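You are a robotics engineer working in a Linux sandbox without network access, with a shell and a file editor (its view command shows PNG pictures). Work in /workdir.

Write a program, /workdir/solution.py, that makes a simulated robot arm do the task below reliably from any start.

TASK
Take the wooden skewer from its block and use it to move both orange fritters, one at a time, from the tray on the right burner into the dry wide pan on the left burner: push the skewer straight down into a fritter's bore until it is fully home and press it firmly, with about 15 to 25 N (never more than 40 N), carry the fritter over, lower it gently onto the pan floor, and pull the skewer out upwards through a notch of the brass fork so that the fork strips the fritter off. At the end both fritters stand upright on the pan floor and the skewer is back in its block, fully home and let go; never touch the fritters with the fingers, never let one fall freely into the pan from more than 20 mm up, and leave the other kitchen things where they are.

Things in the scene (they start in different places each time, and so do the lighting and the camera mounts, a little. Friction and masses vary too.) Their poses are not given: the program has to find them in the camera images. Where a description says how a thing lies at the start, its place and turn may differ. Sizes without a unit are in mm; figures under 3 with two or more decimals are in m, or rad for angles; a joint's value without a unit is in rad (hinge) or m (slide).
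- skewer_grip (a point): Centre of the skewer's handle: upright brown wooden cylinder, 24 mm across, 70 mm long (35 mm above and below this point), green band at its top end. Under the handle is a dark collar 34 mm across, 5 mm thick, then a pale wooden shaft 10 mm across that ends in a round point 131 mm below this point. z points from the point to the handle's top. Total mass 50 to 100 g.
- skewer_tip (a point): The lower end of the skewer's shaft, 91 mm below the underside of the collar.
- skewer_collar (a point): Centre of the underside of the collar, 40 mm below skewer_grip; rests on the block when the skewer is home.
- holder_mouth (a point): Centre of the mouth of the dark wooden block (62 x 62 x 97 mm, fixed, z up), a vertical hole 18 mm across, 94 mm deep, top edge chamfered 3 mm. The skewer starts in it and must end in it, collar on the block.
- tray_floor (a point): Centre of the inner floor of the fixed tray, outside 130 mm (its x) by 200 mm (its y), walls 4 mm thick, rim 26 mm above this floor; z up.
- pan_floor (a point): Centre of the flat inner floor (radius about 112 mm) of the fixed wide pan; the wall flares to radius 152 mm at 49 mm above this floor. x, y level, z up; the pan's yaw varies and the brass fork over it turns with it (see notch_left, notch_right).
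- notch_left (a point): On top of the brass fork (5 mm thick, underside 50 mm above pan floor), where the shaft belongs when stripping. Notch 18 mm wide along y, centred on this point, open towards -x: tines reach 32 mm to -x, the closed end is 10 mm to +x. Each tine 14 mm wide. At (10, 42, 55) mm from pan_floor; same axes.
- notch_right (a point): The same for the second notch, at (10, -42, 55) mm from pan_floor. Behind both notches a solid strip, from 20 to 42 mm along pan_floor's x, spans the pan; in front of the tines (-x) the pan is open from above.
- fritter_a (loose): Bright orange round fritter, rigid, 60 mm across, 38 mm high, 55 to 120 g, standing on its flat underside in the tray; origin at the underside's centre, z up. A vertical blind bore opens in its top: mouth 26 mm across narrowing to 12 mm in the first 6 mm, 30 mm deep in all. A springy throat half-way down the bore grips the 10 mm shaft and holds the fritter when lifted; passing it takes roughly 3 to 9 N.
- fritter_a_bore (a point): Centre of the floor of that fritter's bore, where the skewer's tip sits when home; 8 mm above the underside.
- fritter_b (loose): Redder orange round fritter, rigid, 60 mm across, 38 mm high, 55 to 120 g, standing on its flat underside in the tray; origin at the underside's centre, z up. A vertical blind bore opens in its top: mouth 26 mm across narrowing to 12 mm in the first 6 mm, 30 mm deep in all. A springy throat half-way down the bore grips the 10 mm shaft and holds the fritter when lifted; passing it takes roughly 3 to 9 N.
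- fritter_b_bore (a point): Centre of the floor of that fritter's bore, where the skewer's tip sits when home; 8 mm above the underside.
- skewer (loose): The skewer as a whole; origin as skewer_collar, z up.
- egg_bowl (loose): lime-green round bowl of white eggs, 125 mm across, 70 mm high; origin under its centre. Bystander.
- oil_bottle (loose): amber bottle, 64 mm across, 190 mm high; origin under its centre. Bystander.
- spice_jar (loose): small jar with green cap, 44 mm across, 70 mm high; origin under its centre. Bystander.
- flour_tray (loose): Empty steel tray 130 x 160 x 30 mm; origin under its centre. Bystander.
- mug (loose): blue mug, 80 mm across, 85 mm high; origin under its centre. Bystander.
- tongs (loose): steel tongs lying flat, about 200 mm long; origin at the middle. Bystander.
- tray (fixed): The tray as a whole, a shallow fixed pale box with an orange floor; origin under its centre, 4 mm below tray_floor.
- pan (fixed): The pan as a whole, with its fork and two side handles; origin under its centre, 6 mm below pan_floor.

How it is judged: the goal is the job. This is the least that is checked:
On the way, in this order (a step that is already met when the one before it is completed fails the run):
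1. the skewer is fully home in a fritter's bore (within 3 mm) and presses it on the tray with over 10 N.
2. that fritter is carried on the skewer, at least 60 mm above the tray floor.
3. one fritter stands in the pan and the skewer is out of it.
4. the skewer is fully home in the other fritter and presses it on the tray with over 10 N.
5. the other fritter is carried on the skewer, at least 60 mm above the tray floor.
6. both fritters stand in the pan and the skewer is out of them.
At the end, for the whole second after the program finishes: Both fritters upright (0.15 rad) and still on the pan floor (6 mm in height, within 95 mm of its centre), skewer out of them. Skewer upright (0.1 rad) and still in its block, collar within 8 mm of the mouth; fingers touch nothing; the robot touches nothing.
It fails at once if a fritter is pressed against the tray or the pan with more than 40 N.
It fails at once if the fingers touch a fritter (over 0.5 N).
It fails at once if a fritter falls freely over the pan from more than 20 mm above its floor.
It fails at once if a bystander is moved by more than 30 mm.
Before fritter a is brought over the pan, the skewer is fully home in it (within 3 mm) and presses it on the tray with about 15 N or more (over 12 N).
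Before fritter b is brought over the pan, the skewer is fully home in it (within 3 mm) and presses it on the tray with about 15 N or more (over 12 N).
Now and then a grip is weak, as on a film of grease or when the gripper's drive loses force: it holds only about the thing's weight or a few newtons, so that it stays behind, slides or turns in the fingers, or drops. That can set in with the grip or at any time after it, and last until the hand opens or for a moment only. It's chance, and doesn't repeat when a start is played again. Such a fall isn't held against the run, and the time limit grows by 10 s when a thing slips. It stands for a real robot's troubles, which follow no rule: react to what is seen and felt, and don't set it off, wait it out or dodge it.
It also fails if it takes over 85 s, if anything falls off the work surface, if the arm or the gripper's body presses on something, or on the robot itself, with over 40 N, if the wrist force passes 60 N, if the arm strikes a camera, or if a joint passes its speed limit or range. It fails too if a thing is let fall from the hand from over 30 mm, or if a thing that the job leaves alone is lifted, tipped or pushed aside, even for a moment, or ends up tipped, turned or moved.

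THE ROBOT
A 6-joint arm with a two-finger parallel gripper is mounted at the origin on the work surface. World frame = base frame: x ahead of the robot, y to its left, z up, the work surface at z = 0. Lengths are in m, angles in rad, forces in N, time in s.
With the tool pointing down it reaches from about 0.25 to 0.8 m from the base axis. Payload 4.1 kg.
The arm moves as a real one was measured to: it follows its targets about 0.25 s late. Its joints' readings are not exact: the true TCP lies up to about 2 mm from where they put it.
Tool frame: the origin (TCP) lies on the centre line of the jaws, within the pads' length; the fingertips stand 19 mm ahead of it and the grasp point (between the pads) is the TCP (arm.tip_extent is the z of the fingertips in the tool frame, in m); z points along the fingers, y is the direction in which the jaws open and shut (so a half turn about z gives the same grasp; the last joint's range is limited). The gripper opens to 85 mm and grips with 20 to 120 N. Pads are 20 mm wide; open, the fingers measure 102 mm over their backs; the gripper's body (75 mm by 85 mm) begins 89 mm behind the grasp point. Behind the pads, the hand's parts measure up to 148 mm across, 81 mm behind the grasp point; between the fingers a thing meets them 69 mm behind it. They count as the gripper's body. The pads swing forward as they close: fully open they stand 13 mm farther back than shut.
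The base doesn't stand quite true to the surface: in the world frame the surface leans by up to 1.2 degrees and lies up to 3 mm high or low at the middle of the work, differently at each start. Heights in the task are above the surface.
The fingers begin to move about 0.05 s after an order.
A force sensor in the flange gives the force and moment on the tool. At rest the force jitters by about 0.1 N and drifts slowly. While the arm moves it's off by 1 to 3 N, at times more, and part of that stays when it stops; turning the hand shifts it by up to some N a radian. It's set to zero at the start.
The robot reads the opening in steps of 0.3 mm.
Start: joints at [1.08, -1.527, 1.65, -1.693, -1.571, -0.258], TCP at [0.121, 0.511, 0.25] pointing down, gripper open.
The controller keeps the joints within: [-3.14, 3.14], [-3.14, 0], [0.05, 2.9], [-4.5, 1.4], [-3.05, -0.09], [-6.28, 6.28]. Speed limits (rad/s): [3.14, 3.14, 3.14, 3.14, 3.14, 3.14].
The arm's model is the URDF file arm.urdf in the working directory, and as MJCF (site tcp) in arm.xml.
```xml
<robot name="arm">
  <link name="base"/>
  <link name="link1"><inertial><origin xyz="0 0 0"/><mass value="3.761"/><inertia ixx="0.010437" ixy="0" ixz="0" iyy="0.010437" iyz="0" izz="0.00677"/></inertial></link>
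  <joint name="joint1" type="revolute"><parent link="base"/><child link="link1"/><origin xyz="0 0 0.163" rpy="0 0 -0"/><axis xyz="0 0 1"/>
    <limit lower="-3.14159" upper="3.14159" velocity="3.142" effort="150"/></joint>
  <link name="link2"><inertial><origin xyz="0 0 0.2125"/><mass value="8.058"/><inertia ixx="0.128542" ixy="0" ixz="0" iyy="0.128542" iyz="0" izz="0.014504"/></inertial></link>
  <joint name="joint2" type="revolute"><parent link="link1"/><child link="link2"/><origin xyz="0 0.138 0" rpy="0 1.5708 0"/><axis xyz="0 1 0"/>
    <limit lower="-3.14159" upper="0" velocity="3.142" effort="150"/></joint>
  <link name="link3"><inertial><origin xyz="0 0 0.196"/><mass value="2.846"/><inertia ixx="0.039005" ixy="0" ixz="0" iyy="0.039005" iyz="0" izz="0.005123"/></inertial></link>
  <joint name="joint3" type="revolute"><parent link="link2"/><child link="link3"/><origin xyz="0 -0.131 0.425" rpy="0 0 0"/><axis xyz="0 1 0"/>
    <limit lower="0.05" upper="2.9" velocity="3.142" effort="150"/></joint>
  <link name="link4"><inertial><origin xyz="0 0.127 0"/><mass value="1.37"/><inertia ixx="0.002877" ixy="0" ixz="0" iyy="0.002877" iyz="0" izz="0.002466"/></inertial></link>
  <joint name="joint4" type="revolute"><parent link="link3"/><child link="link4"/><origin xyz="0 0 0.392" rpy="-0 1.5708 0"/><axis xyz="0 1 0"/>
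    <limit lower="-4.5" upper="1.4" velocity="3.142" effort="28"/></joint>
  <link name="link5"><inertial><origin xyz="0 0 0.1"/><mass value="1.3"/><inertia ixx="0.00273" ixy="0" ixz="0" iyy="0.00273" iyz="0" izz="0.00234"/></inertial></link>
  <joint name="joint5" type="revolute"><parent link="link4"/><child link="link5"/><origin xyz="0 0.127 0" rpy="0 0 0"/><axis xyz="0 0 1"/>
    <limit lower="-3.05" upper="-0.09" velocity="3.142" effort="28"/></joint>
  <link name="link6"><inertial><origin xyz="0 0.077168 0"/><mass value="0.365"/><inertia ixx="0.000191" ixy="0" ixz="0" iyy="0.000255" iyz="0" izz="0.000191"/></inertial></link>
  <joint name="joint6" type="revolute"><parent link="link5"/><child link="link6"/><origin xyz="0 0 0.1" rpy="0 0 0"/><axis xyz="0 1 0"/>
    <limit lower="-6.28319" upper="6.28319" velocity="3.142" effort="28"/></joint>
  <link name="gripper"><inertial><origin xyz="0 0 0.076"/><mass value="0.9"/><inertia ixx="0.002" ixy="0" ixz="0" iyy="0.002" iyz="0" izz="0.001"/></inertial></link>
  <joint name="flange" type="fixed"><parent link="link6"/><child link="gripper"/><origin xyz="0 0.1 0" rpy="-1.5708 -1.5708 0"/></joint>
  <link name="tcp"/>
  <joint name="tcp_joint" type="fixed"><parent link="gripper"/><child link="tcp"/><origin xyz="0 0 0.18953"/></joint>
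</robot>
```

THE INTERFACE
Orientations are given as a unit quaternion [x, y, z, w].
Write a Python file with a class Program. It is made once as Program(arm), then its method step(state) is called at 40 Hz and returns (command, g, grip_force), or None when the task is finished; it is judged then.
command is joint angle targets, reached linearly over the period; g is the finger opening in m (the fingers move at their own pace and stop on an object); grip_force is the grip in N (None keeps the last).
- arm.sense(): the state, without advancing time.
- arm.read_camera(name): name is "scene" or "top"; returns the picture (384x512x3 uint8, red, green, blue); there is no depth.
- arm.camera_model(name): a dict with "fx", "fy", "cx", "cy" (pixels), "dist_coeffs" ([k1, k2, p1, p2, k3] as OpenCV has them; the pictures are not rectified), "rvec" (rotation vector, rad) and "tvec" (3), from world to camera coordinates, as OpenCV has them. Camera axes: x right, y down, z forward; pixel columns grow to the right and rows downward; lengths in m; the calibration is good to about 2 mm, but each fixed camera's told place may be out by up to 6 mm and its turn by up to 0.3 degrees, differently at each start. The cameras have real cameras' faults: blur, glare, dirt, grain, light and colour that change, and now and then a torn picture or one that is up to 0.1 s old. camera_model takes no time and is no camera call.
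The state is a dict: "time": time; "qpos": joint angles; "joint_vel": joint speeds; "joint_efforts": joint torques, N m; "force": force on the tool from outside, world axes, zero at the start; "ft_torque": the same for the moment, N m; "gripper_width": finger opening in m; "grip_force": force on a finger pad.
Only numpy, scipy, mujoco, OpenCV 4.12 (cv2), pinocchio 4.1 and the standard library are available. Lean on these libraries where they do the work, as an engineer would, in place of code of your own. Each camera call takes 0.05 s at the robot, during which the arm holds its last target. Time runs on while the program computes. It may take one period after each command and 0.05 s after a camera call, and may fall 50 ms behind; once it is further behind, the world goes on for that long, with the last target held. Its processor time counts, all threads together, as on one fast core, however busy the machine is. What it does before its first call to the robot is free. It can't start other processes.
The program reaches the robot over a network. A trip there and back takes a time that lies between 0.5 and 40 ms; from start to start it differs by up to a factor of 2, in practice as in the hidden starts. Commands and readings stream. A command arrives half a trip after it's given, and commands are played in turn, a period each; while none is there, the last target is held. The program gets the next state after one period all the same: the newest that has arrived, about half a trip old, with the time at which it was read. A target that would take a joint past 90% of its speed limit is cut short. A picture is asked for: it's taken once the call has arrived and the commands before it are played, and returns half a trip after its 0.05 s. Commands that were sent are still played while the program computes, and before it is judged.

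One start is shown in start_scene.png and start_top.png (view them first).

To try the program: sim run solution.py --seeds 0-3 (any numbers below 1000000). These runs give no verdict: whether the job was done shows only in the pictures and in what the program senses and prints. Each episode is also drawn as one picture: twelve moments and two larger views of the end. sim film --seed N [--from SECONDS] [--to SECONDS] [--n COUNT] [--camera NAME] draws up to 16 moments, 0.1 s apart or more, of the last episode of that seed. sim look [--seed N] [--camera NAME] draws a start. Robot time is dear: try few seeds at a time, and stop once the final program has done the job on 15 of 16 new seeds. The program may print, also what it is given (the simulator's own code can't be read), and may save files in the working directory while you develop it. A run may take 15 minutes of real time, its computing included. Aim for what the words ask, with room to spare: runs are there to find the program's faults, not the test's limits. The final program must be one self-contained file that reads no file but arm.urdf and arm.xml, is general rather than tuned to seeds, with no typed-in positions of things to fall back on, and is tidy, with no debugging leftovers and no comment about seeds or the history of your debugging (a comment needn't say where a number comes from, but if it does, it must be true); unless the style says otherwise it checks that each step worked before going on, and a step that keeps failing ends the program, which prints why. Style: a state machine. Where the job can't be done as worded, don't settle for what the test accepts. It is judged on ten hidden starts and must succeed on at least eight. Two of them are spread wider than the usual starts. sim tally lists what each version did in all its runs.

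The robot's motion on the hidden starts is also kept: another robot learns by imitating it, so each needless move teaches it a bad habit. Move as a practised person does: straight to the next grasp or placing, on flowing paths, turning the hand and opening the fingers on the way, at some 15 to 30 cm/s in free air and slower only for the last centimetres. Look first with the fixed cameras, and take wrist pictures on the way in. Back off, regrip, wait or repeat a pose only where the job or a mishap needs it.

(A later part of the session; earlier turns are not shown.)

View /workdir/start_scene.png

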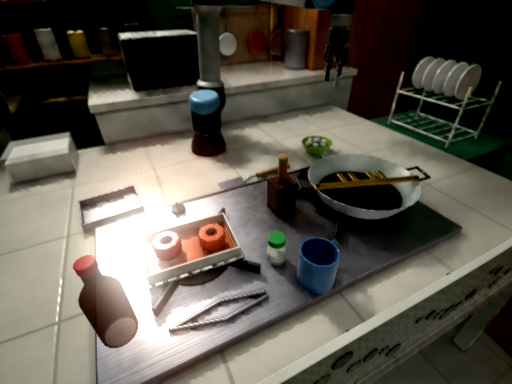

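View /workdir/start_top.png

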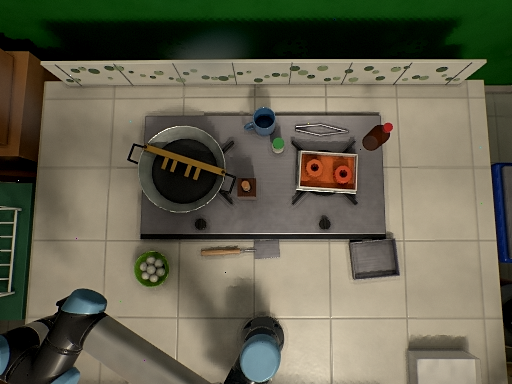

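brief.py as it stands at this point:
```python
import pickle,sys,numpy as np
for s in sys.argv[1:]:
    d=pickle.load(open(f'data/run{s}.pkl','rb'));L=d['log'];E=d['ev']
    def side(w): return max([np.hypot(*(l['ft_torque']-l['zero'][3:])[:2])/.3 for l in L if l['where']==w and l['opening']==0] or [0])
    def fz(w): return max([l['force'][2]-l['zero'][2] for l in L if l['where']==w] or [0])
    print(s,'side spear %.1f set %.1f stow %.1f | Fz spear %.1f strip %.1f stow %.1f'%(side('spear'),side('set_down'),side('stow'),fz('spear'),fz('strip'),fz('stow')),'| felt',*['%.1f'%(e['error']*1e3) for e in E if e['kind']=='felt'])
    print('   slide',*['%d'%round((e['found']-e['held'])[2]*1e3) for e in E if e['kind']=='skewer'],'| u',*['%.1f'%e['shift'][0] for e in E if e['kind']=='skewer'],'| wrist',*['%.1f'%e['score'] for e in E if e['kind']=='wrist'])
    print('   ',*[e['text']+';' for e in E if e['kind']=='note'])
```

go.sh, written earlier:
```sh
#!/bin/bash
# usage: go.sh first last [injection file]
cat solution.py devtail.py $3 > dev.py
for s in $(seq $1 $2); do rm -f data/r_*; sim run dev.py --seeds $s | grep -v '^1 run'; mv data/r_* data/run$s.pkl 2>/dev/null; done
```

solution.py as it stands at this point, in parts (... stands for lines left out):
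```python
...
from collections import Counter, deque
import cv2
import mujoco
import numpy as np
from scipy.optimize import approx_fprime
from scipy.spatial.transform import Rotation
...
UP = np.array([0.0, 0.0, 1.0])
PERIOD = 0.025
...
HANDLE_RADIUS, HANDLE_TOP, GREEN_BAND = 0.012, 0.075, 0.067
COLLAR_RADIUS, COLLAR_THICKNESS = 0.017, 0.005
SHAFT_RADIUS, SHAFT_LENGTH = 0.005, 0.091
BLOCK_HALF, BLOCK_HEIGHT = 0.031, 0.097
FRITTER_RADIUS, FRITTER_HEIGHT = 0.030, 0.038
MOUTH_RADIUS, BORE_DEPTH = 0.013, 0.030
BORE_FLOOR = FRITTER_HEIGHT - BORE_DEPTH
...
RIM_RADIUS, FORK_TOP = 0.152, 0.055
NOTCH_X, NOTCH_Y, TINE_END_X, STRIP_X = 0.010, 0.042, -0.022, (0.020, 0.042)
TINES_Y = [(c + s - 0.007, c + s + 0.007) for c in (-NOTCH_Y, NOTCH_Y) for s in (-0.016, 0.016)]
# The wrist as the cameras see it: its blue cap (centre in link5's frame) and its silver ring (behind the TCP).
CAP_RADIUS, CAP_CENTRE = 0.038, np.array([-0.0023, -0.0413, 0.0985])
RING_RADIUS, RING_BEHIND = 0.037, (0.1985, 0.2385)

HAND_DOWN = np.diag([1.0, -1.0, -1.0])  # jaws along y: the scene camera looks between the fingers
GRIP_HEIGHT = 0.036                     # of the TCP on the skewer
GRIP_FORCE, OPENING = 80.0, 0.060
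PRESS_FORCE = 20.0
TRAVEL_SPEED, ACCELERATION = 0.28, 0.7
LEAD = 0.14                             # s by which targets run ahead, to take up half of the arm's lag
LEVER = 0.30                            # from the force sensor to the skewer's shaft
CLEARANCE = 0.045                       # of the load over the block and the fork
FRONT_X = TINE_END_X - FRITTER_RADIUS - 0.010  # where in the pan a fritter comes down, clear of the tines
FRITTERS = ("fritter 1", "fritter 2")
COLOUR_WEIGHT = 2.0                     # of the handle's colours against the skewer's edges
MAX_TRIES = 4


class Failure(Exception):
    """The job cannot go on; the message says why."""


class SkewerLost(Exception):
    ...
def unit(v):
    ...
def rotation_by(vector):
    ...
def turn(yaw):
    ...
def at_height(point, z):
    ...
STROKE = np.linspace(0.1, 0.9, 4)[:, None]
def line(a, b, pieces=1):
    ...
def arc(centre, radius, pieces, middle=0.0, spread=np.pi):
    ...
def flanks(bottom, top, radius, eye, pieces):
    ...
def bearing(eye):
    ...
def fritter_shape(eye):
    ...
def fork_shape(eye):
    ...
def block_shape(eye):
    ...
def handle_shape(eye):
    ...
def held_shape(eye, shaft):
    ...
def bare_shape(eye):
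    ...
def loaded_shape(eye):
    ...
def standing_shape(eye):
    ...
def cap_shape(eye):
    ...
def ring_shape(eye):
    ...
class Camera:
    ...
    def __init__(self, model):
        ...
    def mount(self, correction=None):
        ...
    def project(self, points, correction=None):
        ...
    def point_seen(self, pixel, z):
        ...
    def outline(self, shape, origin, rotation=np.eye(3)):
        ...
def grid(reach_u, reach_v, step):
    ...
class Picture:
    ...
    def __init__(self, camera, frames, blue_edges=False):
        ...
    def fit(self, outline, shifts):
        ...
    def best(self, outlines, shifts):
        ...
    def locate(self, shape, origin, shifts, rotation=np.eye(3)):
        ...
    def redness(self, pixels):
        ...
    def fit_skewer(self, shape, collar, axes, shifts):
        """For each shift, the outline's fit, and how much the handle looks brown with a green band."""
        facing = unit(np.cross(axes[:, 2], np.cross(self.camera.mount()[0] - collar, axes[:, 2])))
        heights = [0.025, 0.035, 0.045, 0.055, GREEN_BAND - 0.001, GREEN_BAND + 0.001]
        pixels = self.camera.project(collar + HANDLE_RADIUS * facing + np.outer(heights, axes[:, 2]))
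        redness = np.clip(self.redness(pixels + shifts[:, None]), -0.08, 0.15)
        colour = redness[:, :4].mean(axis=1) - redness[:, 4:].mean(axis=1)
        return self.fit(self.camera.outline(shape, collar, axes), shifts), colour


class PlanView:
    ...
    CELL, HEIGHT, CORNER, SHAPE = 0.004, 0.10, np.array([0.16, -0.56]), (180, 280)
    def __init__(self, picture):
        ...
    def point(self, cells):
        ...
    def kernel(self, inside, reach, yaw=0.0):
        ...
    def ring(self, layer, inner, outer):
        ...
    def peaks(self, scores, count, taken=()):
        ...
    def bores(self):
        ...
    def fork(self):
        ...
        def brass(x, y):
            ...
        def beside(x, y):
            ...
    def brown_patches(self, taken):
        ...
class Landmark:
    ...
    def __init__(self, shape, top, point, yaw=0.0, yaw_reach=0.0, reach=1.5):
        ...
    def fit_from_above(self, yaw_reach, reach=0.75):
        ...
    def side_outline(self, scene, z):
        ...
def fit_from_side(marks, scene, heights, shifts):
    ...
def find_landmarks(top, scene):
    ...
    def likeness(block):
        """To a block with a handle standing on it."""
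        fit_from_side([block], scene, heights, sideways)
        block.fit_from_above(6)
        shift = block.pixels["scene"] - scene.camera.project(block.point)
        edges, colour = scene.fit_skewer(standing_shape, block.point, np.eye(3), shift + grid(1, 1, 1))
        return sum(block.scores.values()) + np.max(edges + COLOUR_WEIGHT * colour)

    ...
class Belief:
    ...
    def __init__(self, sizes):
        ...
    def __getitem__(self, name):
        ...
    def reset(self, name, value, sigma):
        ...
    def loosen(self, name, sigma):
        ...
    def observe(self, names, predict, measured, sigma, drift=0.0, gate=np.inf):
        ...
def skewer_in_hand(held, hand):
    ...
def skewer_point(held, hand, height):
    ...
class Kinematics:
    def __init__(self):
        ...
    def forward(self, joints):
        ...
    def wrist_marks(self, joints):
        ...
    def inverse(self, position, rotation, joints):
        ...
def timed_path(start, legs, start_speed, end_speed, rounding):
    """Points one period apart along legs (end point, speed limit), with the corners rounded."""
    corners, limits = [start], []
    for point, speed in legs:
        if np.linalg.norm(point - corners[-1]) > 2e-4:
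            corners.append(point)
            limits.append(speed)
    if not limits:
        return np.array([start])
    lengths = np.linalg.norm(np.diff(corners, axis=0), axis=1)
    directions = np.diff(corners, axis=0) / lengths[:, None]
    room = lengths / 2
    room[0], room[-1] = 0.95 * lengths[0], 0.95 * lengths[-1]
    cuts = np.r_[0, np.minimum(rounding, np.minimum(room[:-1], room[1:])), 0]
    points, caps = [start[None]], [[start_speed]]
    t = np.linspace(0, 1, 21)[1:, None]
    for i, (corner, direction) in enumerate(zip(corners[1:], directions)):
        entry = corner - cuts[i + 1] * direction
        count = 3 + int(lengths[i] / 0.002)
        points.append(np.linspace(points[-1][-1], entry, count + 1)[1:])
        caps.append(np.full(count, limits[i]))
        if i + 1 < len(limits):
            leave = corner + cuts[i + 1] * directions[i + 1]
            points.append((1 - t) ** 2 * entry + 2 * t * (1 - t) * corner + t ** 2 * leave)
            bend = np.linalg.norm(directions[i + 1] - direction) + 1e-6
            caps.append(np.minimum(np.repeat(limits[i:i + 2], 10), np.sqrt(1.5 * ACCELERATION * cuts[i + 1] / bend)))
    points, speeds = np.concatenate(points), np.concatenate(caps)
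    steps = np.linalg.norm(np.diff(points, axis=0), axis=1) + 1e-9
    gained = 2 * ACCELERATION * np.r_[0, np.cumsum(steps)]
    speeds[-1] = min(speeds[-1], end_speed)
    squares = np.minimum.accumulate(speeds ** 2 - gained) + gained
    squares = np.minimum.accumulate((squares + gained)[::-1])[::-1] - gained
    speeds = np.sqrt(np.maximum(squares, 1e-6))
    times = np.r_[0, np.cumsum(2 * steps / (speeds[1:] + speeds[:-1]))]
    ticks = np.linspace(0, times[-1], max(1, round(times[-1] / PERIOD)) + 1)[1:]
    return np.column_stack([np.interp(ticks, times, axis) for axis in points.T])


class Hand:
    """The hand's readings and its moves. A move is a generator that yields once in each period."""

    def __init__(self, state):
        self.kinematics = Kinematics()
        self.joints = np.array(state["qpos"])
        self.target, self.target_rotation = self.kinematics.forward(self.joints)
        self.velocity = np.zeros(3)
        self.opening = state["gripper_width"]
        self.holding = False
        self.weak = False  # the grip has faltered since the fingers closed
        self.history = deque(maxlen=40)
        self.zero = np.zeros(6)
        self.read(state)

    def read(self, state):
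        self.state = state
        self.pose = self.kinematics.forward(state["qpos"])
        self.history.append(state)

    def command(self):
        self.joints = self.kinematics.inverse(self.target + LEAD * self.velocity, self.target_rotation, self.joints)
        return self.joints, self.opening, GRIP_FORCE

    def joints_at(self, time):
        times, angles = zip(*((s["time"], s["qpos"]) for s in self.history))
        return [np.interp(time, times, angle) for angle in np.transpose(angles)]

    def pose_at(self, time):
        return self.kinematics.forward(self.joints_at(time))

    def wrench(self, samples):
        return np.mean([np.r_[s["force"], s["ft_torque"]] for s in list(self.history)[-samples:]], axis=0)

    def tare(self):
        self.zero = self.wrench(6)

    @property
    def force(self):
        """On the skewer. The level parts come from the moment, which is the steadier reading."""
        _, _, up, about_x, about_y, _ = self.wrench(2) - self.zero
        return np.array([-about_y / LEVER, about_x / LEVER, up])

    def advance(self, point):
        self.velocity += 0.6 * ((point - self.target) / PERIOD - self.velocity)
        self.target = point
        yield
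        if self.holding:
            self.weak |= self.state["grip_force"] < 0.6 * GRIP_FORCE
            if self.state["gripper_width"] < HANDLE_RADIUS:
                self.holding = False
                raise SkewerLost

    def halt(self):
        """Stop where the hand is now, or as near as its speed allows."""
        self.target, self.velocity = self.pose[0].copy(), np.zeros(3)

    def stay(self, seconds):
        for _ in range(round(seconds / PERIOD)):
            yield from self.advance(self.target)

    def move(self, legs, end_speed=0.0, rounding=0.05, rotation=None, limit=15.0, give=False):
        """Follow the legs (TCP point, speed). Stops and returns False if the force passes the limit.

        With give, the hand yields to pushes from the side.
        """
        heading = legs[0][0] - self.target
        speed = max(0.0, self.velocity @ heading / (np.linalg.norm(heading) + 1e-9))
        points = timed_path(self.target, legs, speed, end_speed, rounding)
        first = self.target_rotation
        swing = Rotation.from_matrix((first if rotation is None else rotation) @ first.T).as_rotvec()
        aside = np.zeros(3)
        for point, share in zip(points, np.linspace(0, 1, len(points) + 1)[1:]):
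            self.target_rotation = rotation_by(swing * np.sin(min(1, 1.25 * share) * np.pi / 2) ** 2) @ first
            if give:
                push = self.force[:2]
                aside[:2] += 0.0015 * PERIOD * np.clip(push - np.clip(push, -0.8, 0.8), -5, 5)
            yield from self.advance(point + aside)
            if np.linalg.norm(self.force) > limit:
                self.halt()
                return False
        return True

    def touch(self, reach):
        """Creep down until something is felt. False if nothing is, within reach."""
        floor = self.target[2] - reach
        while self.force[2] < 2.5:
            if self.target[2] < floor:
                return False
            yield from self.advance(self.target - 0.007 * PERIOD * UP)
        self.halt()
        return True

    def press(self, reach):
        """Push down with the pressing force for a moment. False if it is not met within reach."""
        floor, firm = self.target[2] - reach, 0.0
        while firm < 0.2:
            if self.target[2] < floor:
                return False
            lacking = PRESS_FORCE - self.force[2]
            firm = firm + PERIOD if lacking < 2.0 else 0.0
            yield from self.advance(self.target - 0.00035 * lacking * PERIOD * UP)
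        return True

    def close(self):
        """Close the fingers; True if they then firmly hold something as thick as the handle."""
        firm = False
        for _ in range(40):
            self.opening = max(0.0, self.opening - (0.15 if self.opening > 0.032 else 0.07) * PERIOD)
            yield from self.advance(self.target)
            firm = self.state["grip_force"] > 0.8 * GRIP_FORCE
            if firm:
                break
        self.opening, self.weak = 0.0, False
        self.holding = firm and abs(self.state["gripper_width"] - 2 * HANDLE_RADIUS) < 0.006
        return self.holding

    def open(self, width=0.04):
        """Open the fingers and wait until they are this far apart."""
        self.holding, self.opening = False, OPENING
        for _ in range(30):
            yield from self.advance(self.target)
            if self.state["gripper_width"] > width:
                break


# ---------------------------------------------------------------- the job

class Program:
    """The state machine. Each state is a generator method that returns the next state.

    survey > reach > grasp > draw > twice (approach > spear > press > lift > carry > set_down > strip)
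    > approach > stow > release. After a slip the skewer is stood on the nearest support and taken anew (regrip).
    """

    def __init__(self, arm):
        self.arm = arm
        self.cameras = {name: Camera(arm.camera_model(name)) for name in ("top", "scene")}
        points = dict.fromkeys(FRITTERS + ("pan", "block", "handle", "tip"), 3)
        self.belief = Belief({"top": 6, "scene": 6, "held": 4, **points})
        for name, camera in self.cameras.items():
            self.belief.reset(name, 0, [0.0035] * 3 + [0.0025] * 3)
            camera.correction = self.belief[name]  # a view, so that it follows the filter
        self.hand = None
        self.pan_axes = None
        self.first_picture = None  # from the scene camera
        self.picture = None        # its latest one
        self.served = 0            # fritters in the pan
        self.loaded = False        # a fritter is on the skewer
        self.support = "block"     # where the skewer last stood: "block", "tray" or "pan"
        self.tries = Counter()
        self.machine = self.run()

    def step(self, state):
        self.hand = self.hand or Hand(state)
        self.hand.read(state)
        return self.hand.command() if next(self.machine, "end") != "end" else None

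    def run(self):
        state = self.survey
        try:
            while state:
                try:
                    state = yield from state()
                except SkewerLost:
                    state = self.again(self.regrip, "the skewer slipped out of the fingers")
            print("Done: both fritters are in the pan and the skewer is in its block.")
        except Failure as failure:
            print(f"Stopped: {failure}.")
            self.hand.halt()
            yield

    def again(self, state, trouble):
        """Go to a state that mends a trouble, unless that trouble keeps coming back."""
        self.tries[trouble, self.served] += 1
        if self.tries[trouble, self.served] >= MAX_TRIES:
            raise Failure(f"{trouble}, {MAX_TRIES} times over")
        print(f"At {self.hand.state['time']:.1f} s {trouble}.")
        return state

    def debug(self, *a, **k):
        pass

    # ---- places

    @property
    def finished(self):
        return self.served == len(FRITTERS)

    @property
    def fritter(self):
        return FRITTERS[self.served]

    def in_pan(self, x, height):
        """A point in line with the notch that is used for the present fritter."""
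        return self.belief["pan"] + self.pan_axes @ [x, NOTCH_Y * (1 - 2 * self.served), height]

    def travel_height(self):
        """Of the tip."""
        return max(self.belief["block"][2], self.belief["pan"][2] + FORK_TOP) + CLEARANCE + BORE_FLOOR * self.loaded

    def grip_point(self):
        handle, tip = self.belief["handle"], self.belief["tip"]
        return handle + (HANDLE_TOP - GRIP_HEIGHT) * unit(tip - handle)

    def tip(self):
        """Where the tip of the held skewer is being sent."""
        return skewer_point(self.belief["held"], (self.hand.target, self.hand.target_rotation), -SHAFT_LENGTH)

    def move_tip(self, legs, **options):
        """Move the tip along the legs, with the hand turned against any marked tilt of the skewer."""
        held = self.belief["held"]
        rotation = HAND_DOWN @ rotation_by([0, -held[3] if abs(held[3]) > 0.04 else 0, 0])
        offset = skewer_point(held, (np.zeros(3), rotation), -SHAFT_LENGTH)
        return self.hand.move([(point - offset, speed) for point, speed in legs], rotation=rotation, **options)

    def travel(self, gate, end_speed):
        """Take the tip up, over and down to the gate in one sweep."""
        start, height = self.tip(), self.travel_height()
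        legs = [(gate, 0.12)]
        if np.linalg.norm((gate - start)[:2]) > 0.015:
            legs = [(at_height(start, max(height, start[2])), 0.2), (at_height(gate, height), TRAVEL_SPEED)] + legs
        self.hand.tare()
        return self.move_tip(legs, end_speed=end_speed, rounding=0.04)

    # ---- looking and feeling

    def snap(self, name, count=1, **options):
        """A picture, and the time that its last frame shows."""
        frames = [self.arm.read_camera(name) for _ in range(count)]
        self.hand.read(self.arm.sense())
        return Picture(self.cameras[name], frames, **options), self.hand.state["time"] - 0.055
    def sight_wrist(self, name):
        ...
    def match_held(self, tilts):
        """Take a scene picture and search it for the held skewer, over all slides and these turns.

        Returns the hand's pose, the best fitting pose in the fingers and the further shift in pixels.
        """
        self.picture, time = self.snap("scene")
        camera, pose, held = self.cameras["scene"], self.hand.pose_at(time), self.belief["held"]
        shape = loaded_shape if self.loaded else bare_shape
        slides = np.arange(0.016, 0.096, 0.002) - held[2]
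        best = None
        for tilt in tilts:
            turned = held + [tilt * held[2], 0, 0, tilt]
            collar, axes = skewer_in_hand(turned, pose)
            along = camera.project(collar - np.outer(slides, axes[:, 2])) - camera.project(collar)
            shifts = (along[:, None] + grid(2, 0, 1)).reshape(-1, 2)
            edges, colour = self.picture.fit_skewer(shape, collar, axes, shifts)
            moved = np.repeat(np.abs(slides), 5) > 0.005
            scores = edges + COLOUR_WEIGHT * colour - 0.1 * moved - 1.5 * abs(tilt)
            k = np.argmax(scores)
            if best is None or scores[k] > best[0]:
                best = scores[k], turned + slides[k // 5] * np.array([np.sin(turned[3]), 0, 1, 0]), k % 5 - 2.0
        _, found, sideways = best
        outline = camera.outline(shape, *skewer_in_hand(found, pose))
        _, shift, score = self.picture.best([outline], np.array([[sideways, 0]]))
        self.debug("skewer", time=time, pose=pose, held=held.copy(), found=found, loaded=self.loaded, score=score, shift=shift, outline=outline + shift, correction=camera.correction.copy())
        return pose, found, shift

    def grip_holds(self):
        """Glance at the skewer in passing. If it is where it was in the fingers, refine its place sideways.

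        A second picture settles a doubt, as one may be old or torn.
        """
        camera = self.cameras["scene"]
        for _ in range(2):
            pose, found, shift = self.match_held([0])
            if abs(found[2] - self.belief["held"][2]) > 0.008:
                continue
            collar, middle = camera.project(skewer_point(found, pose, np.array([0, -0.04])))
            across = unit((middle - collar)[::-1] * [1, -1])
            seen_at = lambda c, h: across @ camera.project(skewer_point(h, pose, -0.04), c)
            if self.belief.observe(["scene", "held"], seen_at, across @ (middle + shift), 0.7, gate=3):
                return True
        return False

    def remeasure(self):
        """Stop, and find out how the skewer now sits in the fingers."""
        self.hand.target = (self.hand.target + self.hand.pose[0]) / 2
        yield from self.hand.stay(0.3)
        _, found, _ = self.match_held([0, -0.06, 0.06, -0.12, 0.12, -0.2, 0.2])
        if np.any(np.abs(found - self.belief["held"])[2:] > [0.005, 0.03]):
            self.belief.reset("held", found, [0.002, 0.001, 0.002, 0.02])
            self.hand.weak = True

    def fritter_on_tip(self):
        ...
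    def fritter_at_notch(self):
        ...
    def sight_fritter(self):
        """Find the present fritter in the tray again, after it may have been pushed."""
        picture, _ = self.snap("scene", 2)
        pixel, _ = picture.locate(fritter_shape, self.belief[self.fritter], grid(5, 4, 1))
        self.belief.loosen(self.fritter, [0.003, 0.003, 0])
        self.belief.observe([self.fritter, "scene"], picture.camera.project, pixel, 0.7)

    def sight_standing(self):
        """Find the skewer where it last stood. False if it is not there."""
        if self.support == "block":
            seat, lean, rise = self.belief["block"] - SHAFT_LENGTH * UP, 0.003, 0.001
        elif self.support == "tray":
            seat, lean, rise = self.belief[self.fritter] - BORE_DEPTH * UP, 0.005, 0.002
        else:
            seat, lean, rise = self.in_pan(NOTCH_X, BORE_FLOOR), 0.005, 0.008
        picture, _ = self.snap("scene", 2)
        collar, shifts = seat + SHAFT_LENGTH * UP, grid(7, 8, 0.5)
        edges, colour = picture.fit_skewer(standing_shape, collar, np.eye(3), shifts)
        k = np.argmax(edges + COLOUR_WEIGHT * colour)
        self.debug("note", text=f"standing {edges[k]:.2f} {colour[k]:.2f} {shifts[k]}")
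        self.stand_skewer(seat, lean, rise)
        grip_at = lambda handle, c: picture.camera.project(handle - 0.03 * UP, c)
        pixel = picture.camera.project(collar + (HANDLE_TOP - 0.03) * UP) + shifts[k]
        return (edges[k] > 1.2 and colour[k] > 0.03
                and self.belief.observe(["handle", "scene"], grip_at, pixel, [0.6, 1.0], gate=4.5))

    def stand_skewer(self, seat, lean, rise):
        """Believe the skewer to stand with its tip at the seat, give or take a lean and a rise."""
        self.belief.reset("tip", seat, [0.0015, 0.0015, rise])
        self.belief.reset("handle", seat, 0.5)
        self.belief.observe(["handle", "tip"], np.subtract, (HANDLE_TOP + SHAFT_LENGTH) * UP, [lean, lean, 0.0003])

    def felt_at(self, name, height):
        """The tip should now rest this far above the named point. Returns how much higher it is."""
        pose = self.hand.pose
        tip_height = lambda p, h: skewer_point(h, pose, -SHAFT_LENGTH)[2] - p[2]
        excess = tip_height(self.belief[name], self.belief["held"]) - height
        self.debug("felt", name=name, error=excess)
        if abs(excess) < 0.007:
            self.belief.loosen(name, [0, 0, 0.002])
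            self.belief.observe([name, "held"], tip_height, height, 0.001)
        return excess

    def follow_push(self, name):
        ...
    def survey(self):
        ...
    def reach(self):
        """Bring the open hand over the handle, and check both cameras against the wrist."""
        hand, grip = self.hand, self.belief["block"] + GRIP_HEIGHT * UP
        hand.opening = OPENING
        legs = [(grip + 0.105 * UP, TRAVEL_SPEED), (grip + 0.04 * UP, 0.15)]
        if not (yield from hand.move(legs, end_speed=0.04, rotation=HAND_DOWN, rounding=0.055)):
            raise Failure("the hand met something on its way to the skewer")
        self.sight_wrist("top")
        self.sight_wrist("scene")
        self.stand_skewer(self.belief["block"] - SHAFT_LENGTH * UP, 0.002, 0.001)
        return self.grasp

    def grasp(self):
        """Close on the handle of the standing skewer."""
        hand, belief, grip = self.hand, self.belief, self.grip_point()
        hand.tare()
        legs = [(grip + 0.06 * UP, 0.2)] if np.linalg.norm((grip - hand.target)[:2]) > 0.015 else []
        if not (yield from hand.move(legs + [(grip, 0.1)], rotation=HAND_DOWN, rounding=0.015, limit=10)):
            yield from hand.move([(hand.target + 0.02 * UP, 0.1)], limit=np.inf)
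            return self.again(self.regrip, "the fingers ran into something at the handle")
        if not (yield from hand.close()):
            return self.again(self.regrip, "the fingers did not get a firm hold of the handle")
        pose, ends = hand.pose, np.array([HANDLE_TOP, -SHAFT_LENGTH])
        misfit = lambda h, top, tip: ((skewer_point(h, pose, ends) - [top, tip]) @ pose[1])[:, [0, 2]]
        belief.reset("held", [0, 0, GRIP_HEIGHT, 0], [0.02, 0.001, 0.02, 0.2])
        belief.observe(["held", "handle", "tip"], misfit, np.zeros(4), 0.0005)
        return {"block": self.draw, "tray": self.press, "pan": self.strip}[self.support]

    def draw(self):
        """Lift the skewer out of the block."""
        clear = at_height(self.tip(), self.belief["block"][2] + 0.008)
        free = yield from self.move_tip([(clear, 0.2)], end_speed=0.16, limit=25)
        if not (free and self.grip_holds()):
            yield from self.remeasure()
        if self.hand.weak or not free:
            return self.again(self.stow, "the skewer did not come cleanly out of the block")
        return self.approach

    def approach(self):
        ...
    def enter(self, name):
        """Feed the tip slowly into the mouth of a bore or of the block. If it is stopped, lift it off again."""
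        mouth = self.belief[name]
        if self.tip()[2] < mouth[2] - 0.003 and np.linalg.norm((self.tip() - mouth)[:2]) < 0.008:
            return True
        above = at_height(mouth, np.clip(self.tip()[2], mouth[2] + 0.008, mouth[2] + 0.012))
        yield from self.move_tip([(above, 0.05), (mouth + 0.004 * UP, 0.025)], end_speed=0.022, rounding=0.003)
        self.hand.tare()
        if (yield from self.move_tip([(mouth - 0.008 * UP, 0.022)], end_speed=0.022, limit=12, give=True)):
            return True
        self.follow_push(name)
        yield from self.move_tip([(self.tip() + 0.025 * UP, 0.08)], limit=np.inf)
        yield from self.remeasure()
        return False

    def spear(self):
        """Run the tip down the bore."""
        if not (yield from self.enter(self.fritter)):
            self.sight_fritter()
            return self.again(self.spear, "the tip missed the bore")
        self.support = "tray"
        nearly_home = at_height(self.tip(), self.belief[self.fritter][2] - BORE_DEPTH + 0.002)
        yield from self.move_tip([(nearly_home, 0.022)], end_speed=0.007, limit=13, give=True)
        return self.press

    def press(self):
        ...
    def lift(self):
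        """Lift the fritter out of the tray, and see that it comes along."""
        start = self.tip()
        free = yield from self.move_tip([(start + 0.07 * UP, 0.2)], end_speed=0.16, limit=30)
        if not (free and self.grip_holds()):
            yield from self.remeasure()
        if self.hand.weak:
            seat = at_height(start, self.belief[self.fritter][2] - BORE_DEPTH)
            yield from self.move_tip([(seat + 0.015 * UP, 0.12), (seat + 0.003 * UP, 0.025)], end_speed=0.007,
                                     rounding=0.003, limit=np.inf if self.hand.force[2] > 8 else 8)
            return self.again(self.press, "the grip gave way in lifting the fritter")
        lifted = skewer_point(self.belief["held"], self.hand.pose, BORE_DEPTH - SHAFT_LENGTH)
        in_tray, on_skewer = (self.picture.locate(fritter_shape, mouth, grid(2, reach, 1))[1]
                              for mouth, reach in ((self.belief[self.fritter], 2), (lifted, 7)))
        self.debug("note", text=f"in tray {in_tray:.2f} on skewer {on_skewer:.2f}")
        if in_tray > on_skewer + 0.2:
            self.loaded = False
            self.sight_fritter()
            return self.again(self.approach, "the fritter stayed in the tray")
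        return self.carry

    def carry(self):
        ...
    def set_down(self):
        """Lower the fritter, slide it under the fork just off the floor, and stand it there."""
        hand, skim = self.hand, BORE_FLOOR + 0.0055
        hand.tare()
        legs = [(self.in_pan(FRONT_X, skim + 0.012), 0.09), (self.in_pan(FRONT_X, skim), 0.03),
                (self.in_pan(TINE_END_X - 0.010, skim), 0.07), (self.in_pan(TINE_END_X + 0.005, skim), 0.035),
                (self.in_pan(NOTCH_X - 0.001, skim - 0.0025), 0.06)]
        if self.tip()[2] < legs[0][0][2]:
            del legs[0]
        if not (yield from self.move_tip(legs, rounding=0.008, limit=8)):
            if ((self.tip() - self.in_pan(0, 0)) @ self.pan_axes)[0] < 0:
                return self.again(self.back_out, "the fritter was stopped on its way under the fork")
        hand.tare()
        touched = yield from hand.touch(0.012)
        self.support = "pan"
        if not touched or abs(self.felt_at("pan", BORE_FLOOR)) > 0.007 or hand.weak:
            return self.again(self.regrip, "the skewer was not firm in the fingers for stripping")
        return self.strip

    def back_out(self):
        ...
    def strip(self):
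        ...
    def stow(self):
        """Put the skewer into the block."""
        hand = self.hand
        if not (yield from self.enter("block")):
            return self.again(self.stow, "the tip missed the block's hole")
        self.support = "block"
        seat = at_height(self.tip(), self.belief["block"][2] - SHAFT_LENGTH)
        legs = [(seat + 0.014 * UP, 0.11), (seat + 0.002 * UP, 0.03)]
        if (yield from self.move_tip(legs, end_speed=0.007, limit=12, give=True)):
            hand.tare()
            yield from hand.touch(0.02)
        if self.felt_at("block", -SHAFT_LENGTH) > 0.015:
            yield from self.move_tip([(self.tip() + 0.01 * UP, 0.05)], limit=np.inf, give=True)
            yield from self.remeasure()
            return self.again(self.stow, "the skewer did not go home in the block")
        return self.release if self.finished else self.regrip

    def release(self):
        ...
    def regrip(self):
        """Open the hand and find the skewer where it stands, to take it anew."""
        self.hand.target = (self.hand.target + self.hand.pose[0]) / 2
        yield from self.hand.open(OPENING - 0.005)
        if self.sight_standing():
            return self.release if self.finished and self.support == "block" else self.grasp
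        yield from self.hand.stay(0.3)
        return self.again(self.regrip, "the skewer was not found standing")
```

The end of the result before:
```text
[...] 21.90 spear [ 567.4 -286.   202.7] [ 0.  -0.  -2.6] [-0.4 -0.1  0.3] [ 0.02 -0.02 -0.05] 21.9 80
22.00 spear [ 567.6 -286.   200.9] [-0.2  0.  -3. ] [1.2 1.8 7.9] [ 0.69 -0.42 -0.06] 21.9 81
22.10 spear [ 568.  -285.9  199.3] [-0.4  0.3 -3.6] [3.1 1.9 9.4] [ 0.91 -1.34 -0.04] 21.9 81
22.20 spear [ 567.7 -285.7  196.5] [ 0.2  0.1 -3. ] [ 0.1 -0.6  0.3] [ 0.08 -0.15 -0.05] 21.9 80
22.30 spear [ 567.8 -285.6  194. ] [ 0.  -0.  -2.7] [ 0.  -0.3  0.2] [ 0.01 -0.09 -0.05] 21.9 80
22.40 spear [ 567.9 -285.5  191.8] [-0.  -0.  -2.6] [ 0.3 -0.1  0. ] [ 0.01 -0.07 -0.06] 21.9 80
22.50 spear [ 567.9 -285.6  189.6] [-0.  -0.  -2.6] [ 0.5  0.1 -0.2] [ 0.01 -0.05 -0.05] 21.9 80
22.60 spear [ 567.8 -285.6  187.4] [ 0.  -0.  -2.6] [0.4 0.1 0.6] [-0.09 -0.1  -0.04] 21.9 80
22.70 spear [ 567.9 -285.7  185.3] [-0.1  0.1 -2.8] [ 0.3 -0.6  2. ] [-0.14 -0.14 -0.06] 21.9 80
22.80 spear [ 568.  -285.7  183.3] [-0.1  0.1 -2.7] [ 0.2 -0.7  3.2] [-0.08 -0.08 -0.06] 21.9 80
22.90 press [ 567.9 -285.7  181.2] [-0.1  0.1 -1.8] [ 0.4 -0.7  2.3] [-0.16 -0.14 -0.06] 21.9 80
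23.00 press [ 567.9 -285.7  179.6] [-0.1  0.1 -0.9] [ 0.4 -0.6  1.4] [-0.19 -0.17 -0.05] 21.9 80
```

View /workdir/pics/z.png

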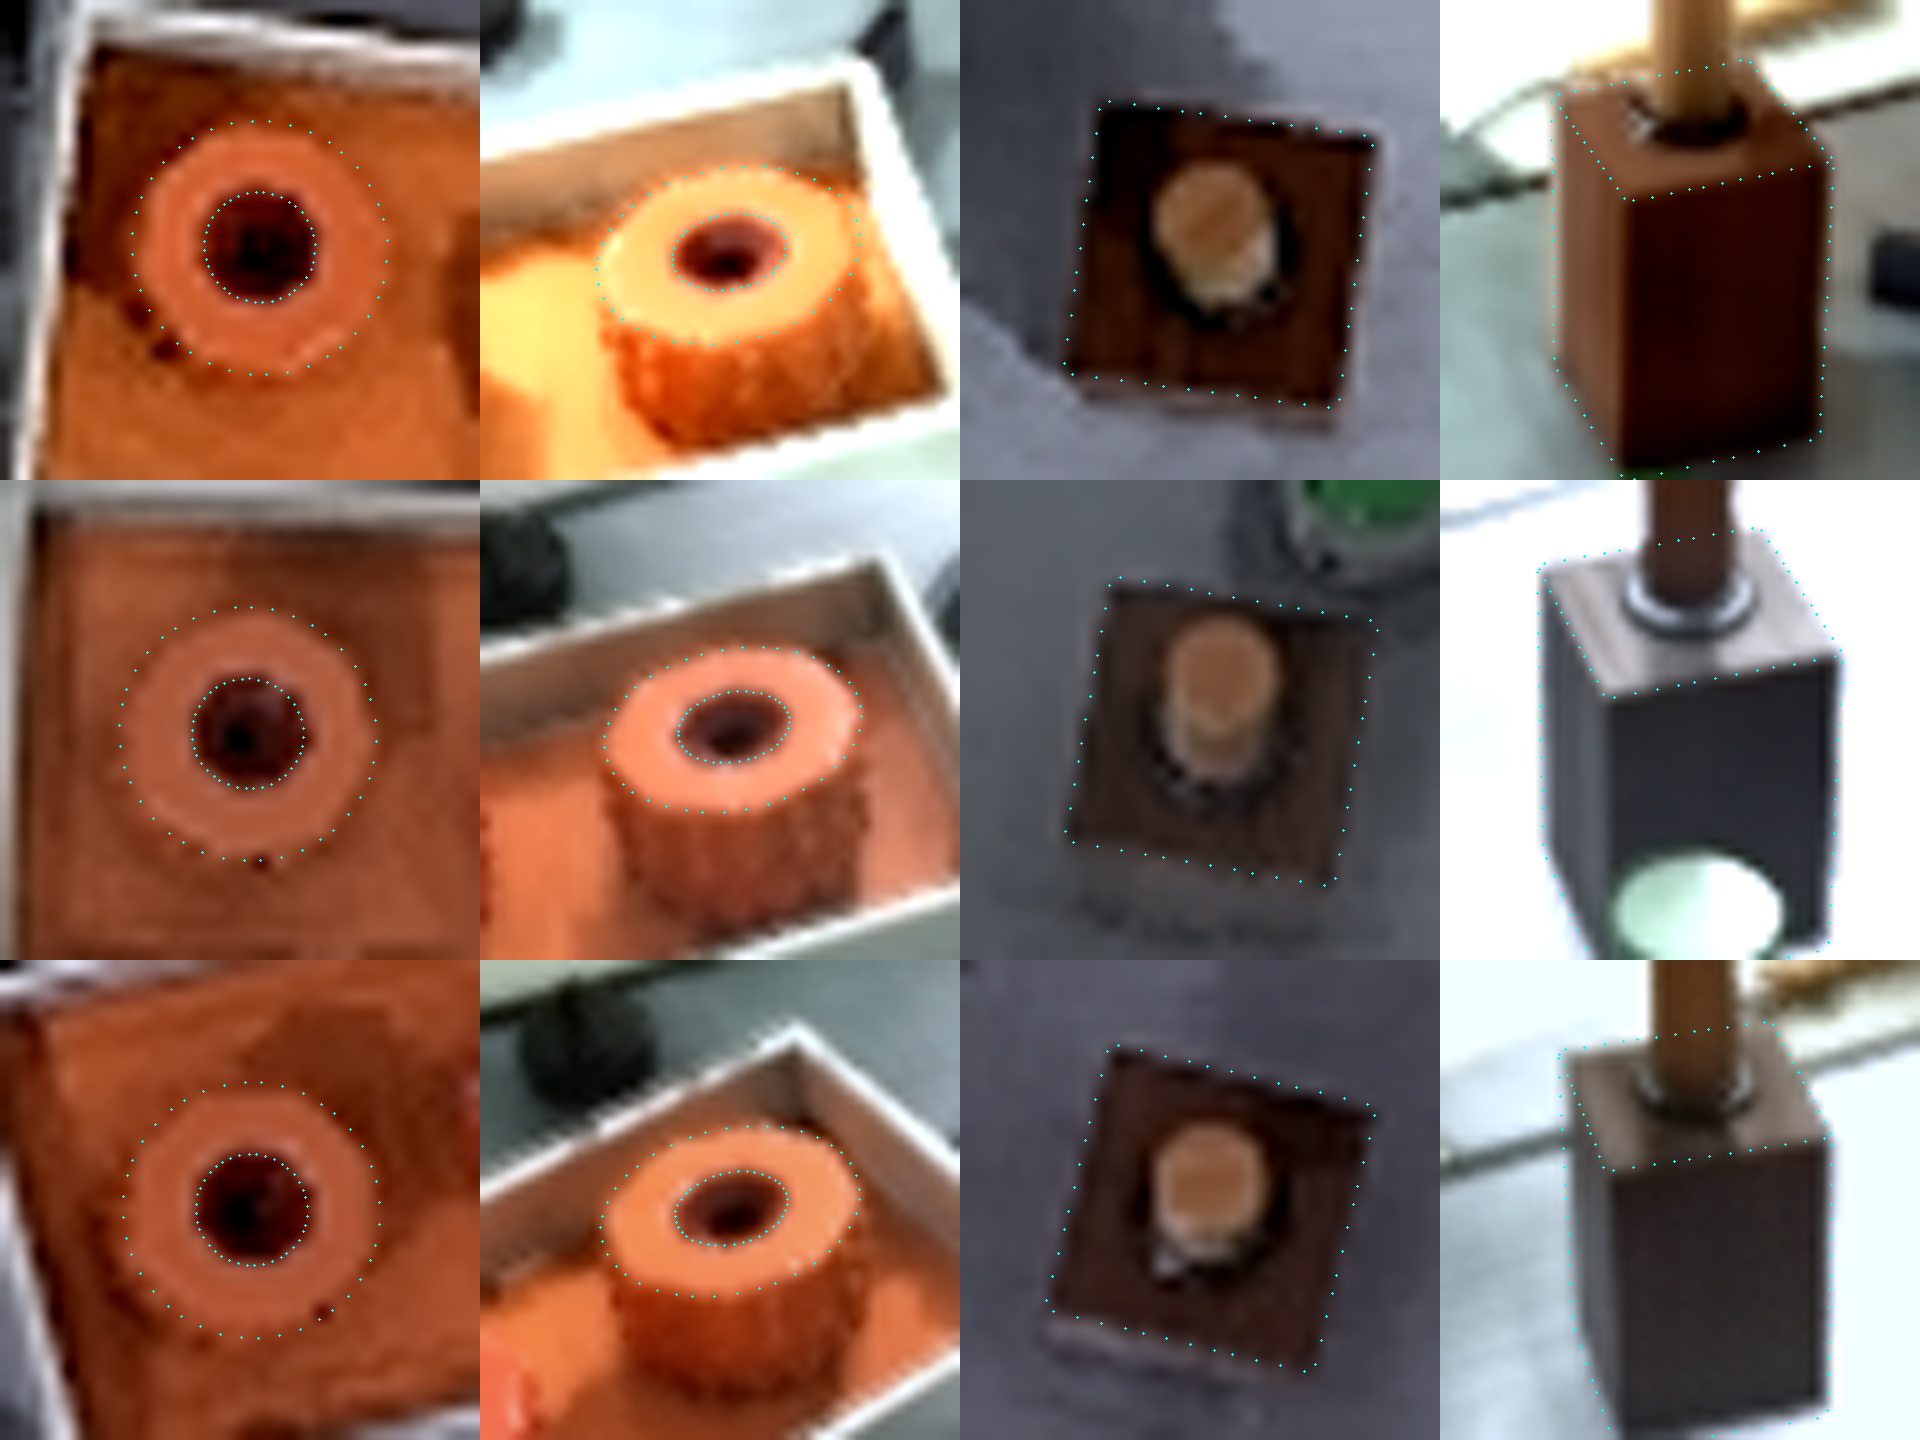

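```bash
cd /workdir; cat > ed.py <<'E'
s=open('/workdir/solution.py').read()
def rep(a,b):
    global s
    assert s.count(a)==1,(s.count(a),a)
    s=s.replace(a,b)
def between(a,b,new):
    global s
    i=s.index(a);j=s.index(b,i) if b else len(s)
    s=s[:i]+new+s[j:]
def save(): open('/workdir/solution.py','w').write(s)
E
python - <<'E'
from ed import *
rep('''"""For each shift, the outline's fit, and how much the handle looks brown with a green band."""''','''"""For each shift, the outline's fit, with a bonus where the handle looks brown with a green band."""''')
rep('''        return self.fit(self.camera.outline(shape, collar, axes), shifts), colour
''','''        return self.fit(self.camera.outline(shape, collar, axes), shifts) + 4 * np.minimum(colour, 0.1)
''')
rep('''        edges, colour = scene.fit_skewer(standing_shape, block.point, np.eye(3), shift + grid(1, 1, 1))
        return sum(block.scores.values()) + np.max(edges + COLOUR_WEIGHT * colour)
''','''        handle = scene.fit_skewer(standing_shape, block.point, np.eye(3), shift + grid(1, 1, 1))
        return sum(block.scores.values()) + handle.max()
''')
rep("COLOUR_WEIGHT = 2.0                     # of the handle's colours against the skewer's edges\n","")
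rep('''            edges, colour = self.picture.fit_skewer(shape, collar, axes, shifts)
''','')
rep("edges + COLOUR_WEIGHT * colour - 0.1 * moved","self.picture.fit_skewer(shape, collar, axes, shifts) - 0.1 * moved")
rep("abs(found[2] - self.belief[\"held\"][2]) > 0.008","not -0.009 < found[2] - self.belief[\"held\"][2] < 0.005")
rep("LEAD = 0.14 ","NEAR_SPEED, TOUCH_SPEED = 0.018, 0.007  # where a rigid contact may come, and where it is due\nLEAD = 0.14 ")
rep("self.target - 0.007 * PERIOD","self.target - TOUCH_SPEED * PERIOD")
rep("limit=15.0, give=False):","limit=15.0, give=False, wary=False):")
rep("With give, the hand yields to pushes from the side.","With give, the hand yields to pushes from the side. With wary, it also stops if the grip falters.")
rep('''                self.halt()
                return False
        return True

    def touch''','''                self.halt()
                return False
            if wary and self.weak:
                return False
        return True

    def touch''')
rep('"""Stop where the hand is now, or as near as its speed allows."""','"""Call the hand back to where it is now."""')
rep('''        self.hand.target = (self.hand.target + self.hand.pose[0]) / 2
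        yield from self.hand.stay(0.3)''','''        yield from self.hand.stay(0.35)''')
rep('''        self.hand.target = (self.hand.target + self.hand.pose[0]) / 2
''','')
between("    def sight_standing","    def felt_at",'''    def stand_skewer(self, lean):
        """Believe the skewer to stand on its support, with its handle off the upright by about lean."""
        name, offset, rise = {"block": ("block", -SHAFT_LENGTH * UP, 0.0003),
                              "tray": (FRITTERS[self.served % 2], -BORE_DEPTH * UP, 0.002),
                              "pan": ("pan", self.in_pan(NOTCH_X, BORE_FLOOR) - self.belief["pan"], 0.006)}[self.support]
        for end in ("tip", "handle"):
            self.belief.reset(end, self.belief[name], 0.5)
        self.belief.observe(["tip", name], np.subtract, offset, [0.0015, 0.0015, rise])
        self.belief.observe(["handle", "tip"], np.subtract, (HANDLE_TOP + SHAFT_LENGTH) * UP, [lean, lean, 0.0003])

    def sight_standing(self):
        """Find the skewer standing on its support. False if it is not there."""
        self.stand_skewer(0.004)
        picture, _ = self.snap("scene", 2)
        collar, shifts = self.belief["handle"] - HANDLE_TOP * UP, grid(7, 8, 0.5)
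        scores = picture.fit_skewer(standing_shape, collar, np.eye(3), shifts) - 0.02 * np.linalg.norm(shifts, axis=1)
        self.debug("note", text=f"standing {scores.max():.2f} {shifts[np.argmax(scores)]}")
        middle = lambda handle, c: picture.camera.project(handle - 0.03 * UP, c)
        pixel = middle(self.belief["handle"], None) + shifts[np.argmax(scores)]
        return scores.max() > 1.55 and self.belief.observe(["handle", "scene"], middle, pixel, [0.6, 1.2], gate=4.5)

''')
rep("self.belief.loosen(name, [0, 0, 0.002])","self.belief.loosen(name, [0, 0, 0.002 if name == \"pan\" else 0.0005])")
rep('self.stand_skewer(self.belief["block"] - SHAFT_LENGTH * UP, 0.002, 0.001)','self.stand_skewer(0.002)')
rep('''        return {"block": self.draw''','''        belief["held"][2] -= PAD_CREEP
        return {"block": self.draw''')
rep("GRIP_FORCE, OPENING","PAD_CREEP = 0.001                       # the pads slide this far down the handle as they tighten\nGRIP_FORCE, OPENING")
rep("end_speed=0.16, limit=25)","end_speed=0.16, limit=25, wary=True)")
rep("[(start + 0.07 * UP, 0.2)], end_speed=0.16, limit=30)","[(start + 0.07 * UP, 0.2)], end_speed=0.16, limit=30, wary=True)")
between("            seat = at_height(start, self.belief[self.fritter]","        lifted =",'''            yield from self.lower_onto(self.belief[self.fritter][2] - BORE_DEPTH)
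            return self.again(self.regrip, "the grip gave way in lifting the fritter")
''')
rep('''    # ---- looking and feeling
''','''    def lower_onto(self, z):
        """Lower the skewer straight down until it rests on something, which is due with the tip at z."""
        start = self.tip()
        legs = [(at_height(start, z + above), speed) for above, speed in ((0.012, 0.11), (0.003, NEAR_SPEED))
                if z + above < start[2]]
        self.hand.tare()
        if not legs or (yield from self.move_tip(legs, end_speed=TOUCH_SPEED, limit=10, give=True)):
            self.hand.tare()
            yield from self.hand.touch(0.012)

    # ---- looking and feeling
''')
between('''        seat = at_height(self.tip(), self.belief["block"][2] - SHAFT''','''        if self.felt_at("block"''','''        yield from self.lower_onto(self.belief["block"][2] - SHAFT_LENGTH)
''')
rep('''        """Put the skewer into the block."""
        hand = self.hand
''','''        """Put the skewer into the block."""
''')
rep("(mouth + 0.004 * UP, 0.025)], end_speed=0.022, rounding=0.003)","(mouth + 0.003 * UP, 0.025)], end_speed=NEAR_SPEED,\n                                 rounding=0.003)")
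rep("[(mouth - 0.008 * UP, 0.022)], end_speed=0.022,","[(mouth - 0.008 * UP, NEAR_SPEED)], end_speed=NEAR_SPEED,")
rep("BORE_DEPTH + 0.002)","BORE_DEPTH + 0.003)")
rep("[(nearly_home, 0.022)], end_speed=0.007,","[(nearly_home, NEAR_SPEED)], end_speed=TOUCH_SPEED,")
rep("(self.in_pan(FRONT_X, skim + 0.012), 0.09), (self.in_pan(FRONT_X, skim), 0.03)","(self.in_pan(FRONT_X, skim + 0.008), 0.09), (self.in_pan(FRONT_X, skim), NEAR_SPEED)")
save()
E
cat > inj_base.py <<'E'
_P = Program
class Program(_P):
    """FAULTS: (state, served, seconds into it, kind, amount). Grip readings are masked, as with grease."""
    def step(s, st):
        if not hasattr(s, 'todo'): s.todo, s.act, s.since, s.last = list(FAULTS), None, 0, None
        w = s.where()
        if w != s.last: s.last, s.since = w, st['time']
        for f in s.todo:
            if not s.act and f[0] == w and f[1] == s.served and st['time'] - s.since >= f[2]:
                s.todo.remove(f); s.act = [f[3], f[4], 0, s.hand.pose[0][2]]; print('INJECT', f, '%.2f' % st['time']); break
        s.mask = max(0, getattr(s, 'mask', 0) - 1)
        if s.act: s.mask = 8
        if s.mask and s.hand.holding and s.hand.opening == 0: st = dict(st, grip_force=78.)
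        return super().step(st)
    def inject(s, st, out):
        a = s.act
        if not a: return out
        a[2] += 1
        if s.hand.opening > 0 or (a[0] == 'ticks' and a[2] > a[1]) or (a[0] == 'rise' and s.hand.pose[0][2] - a[3] > a[1]):
            s.act = None; return out
        return out[0], 0.0255, out[2]
E
inj(){ (echo "FAULTS=$2"; cat inj_base.py) > inj.py; ./go.sh $1 $1 inj.py; python brief.py $1; }
declare -f inj > inj.sh
inj 14 "[('draw',0,0.0,'rise',.07),('lift',0,0,'rise',.062),('strip',0,0.2,'rise',.055)]"
inj 15 "[('approach',0,0.5,'ticks',3),('carry',0,1,'ticks',3),('strip',1,0.3,'rise',.02)]"
```

```text
seed 14: ran (46.57 s, 0.75 s of it while the program computed)
  peaks (forces smoothed over 0.04 s; joint_speed as a share of its limit): {'wrist_N': 19.61, 'joint_speed': 0.22}
    INJECT ('draw', 0, 0.0, 'rise', 0.07) 5.28
    At 6.0 s the skewer slipped out of the fingers.
    INJECT ('lift', 0, 0, 'rise', 0.062) 14.11
    At 14.9 s the skewer slipped out of the fingers.
    INJECT ('strip', 0, 0.2, 'rise', 0.055) 23.65
    At 24.7 s the skewer slipped out of the fingers.
    Done: both fritters are in the pan and the skewer is in its block.
14 side spear 2.2 set 0.4 stow 0.3 | Fz spear 3.5 strip 6.7 stow 1.9 | felt -2.3 0.7 -1.3 3.6 0.7 1.8
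   slide -5 -5 -1 44 56 -1 -3 46 54 1 3 1 -3 -3 -2 | u 2.6 -0.8 -0.4 -0.6 -0.6 -0.6 -0.8 0.4 0.2 -0.2 -0.6 -0.2 0.0 -0.2 -0.4 | wrist 1.1 2.3
    standing 2.03 [-0.5 -1. ]; standing 2.61 [ 0. -1.]; in tray 1.30 on skewer 1.85; standing 2.36 [ 0. -1.]; at notch 0.67; in tray 1.19 on skewer 1.76; at notch 0.78; standing 2.07 [-0.5  0. ];
seed 15: ran (20.82 s, 0.72 s of it while the program computed)
  peaks (forces smoothed over 0.04 s; joint_speed as a share of its limit): {'wrist_N': 19.62, 'joint_speed': 0.24}
    At 5.5 s the skewer did not come cleanly out of the block.
    INJECT ('approach', 0, 0.5, 'ticks', 3) 8.62
    At 13.1 s the skewer was not firm in the fingers for pressing.
    INJECT ('carry', 0, 1, 'ticks', 3) 16.78
    At 18.0 s the fritter met something on its way.
    Stopped: the fritter came off the skewer on the way.
15 side spear 1.3 set 0.0 stow 0.5 | Fz spear 3.5 strip 0.0 stow 2.9 | felt 0.7 3.5 0.3
   slide -5 -3 23 21 21 1 25 0 | u -0.6 -0.2 0.0 0.0 -0.4 2.2 -0.6 -0.4 | wrist 1.4 2.2
    standing 2.39 [-0.5  0. ]; standing 2.64 [0. 0.]; in tray 1.16 on skewer 1.81;
```

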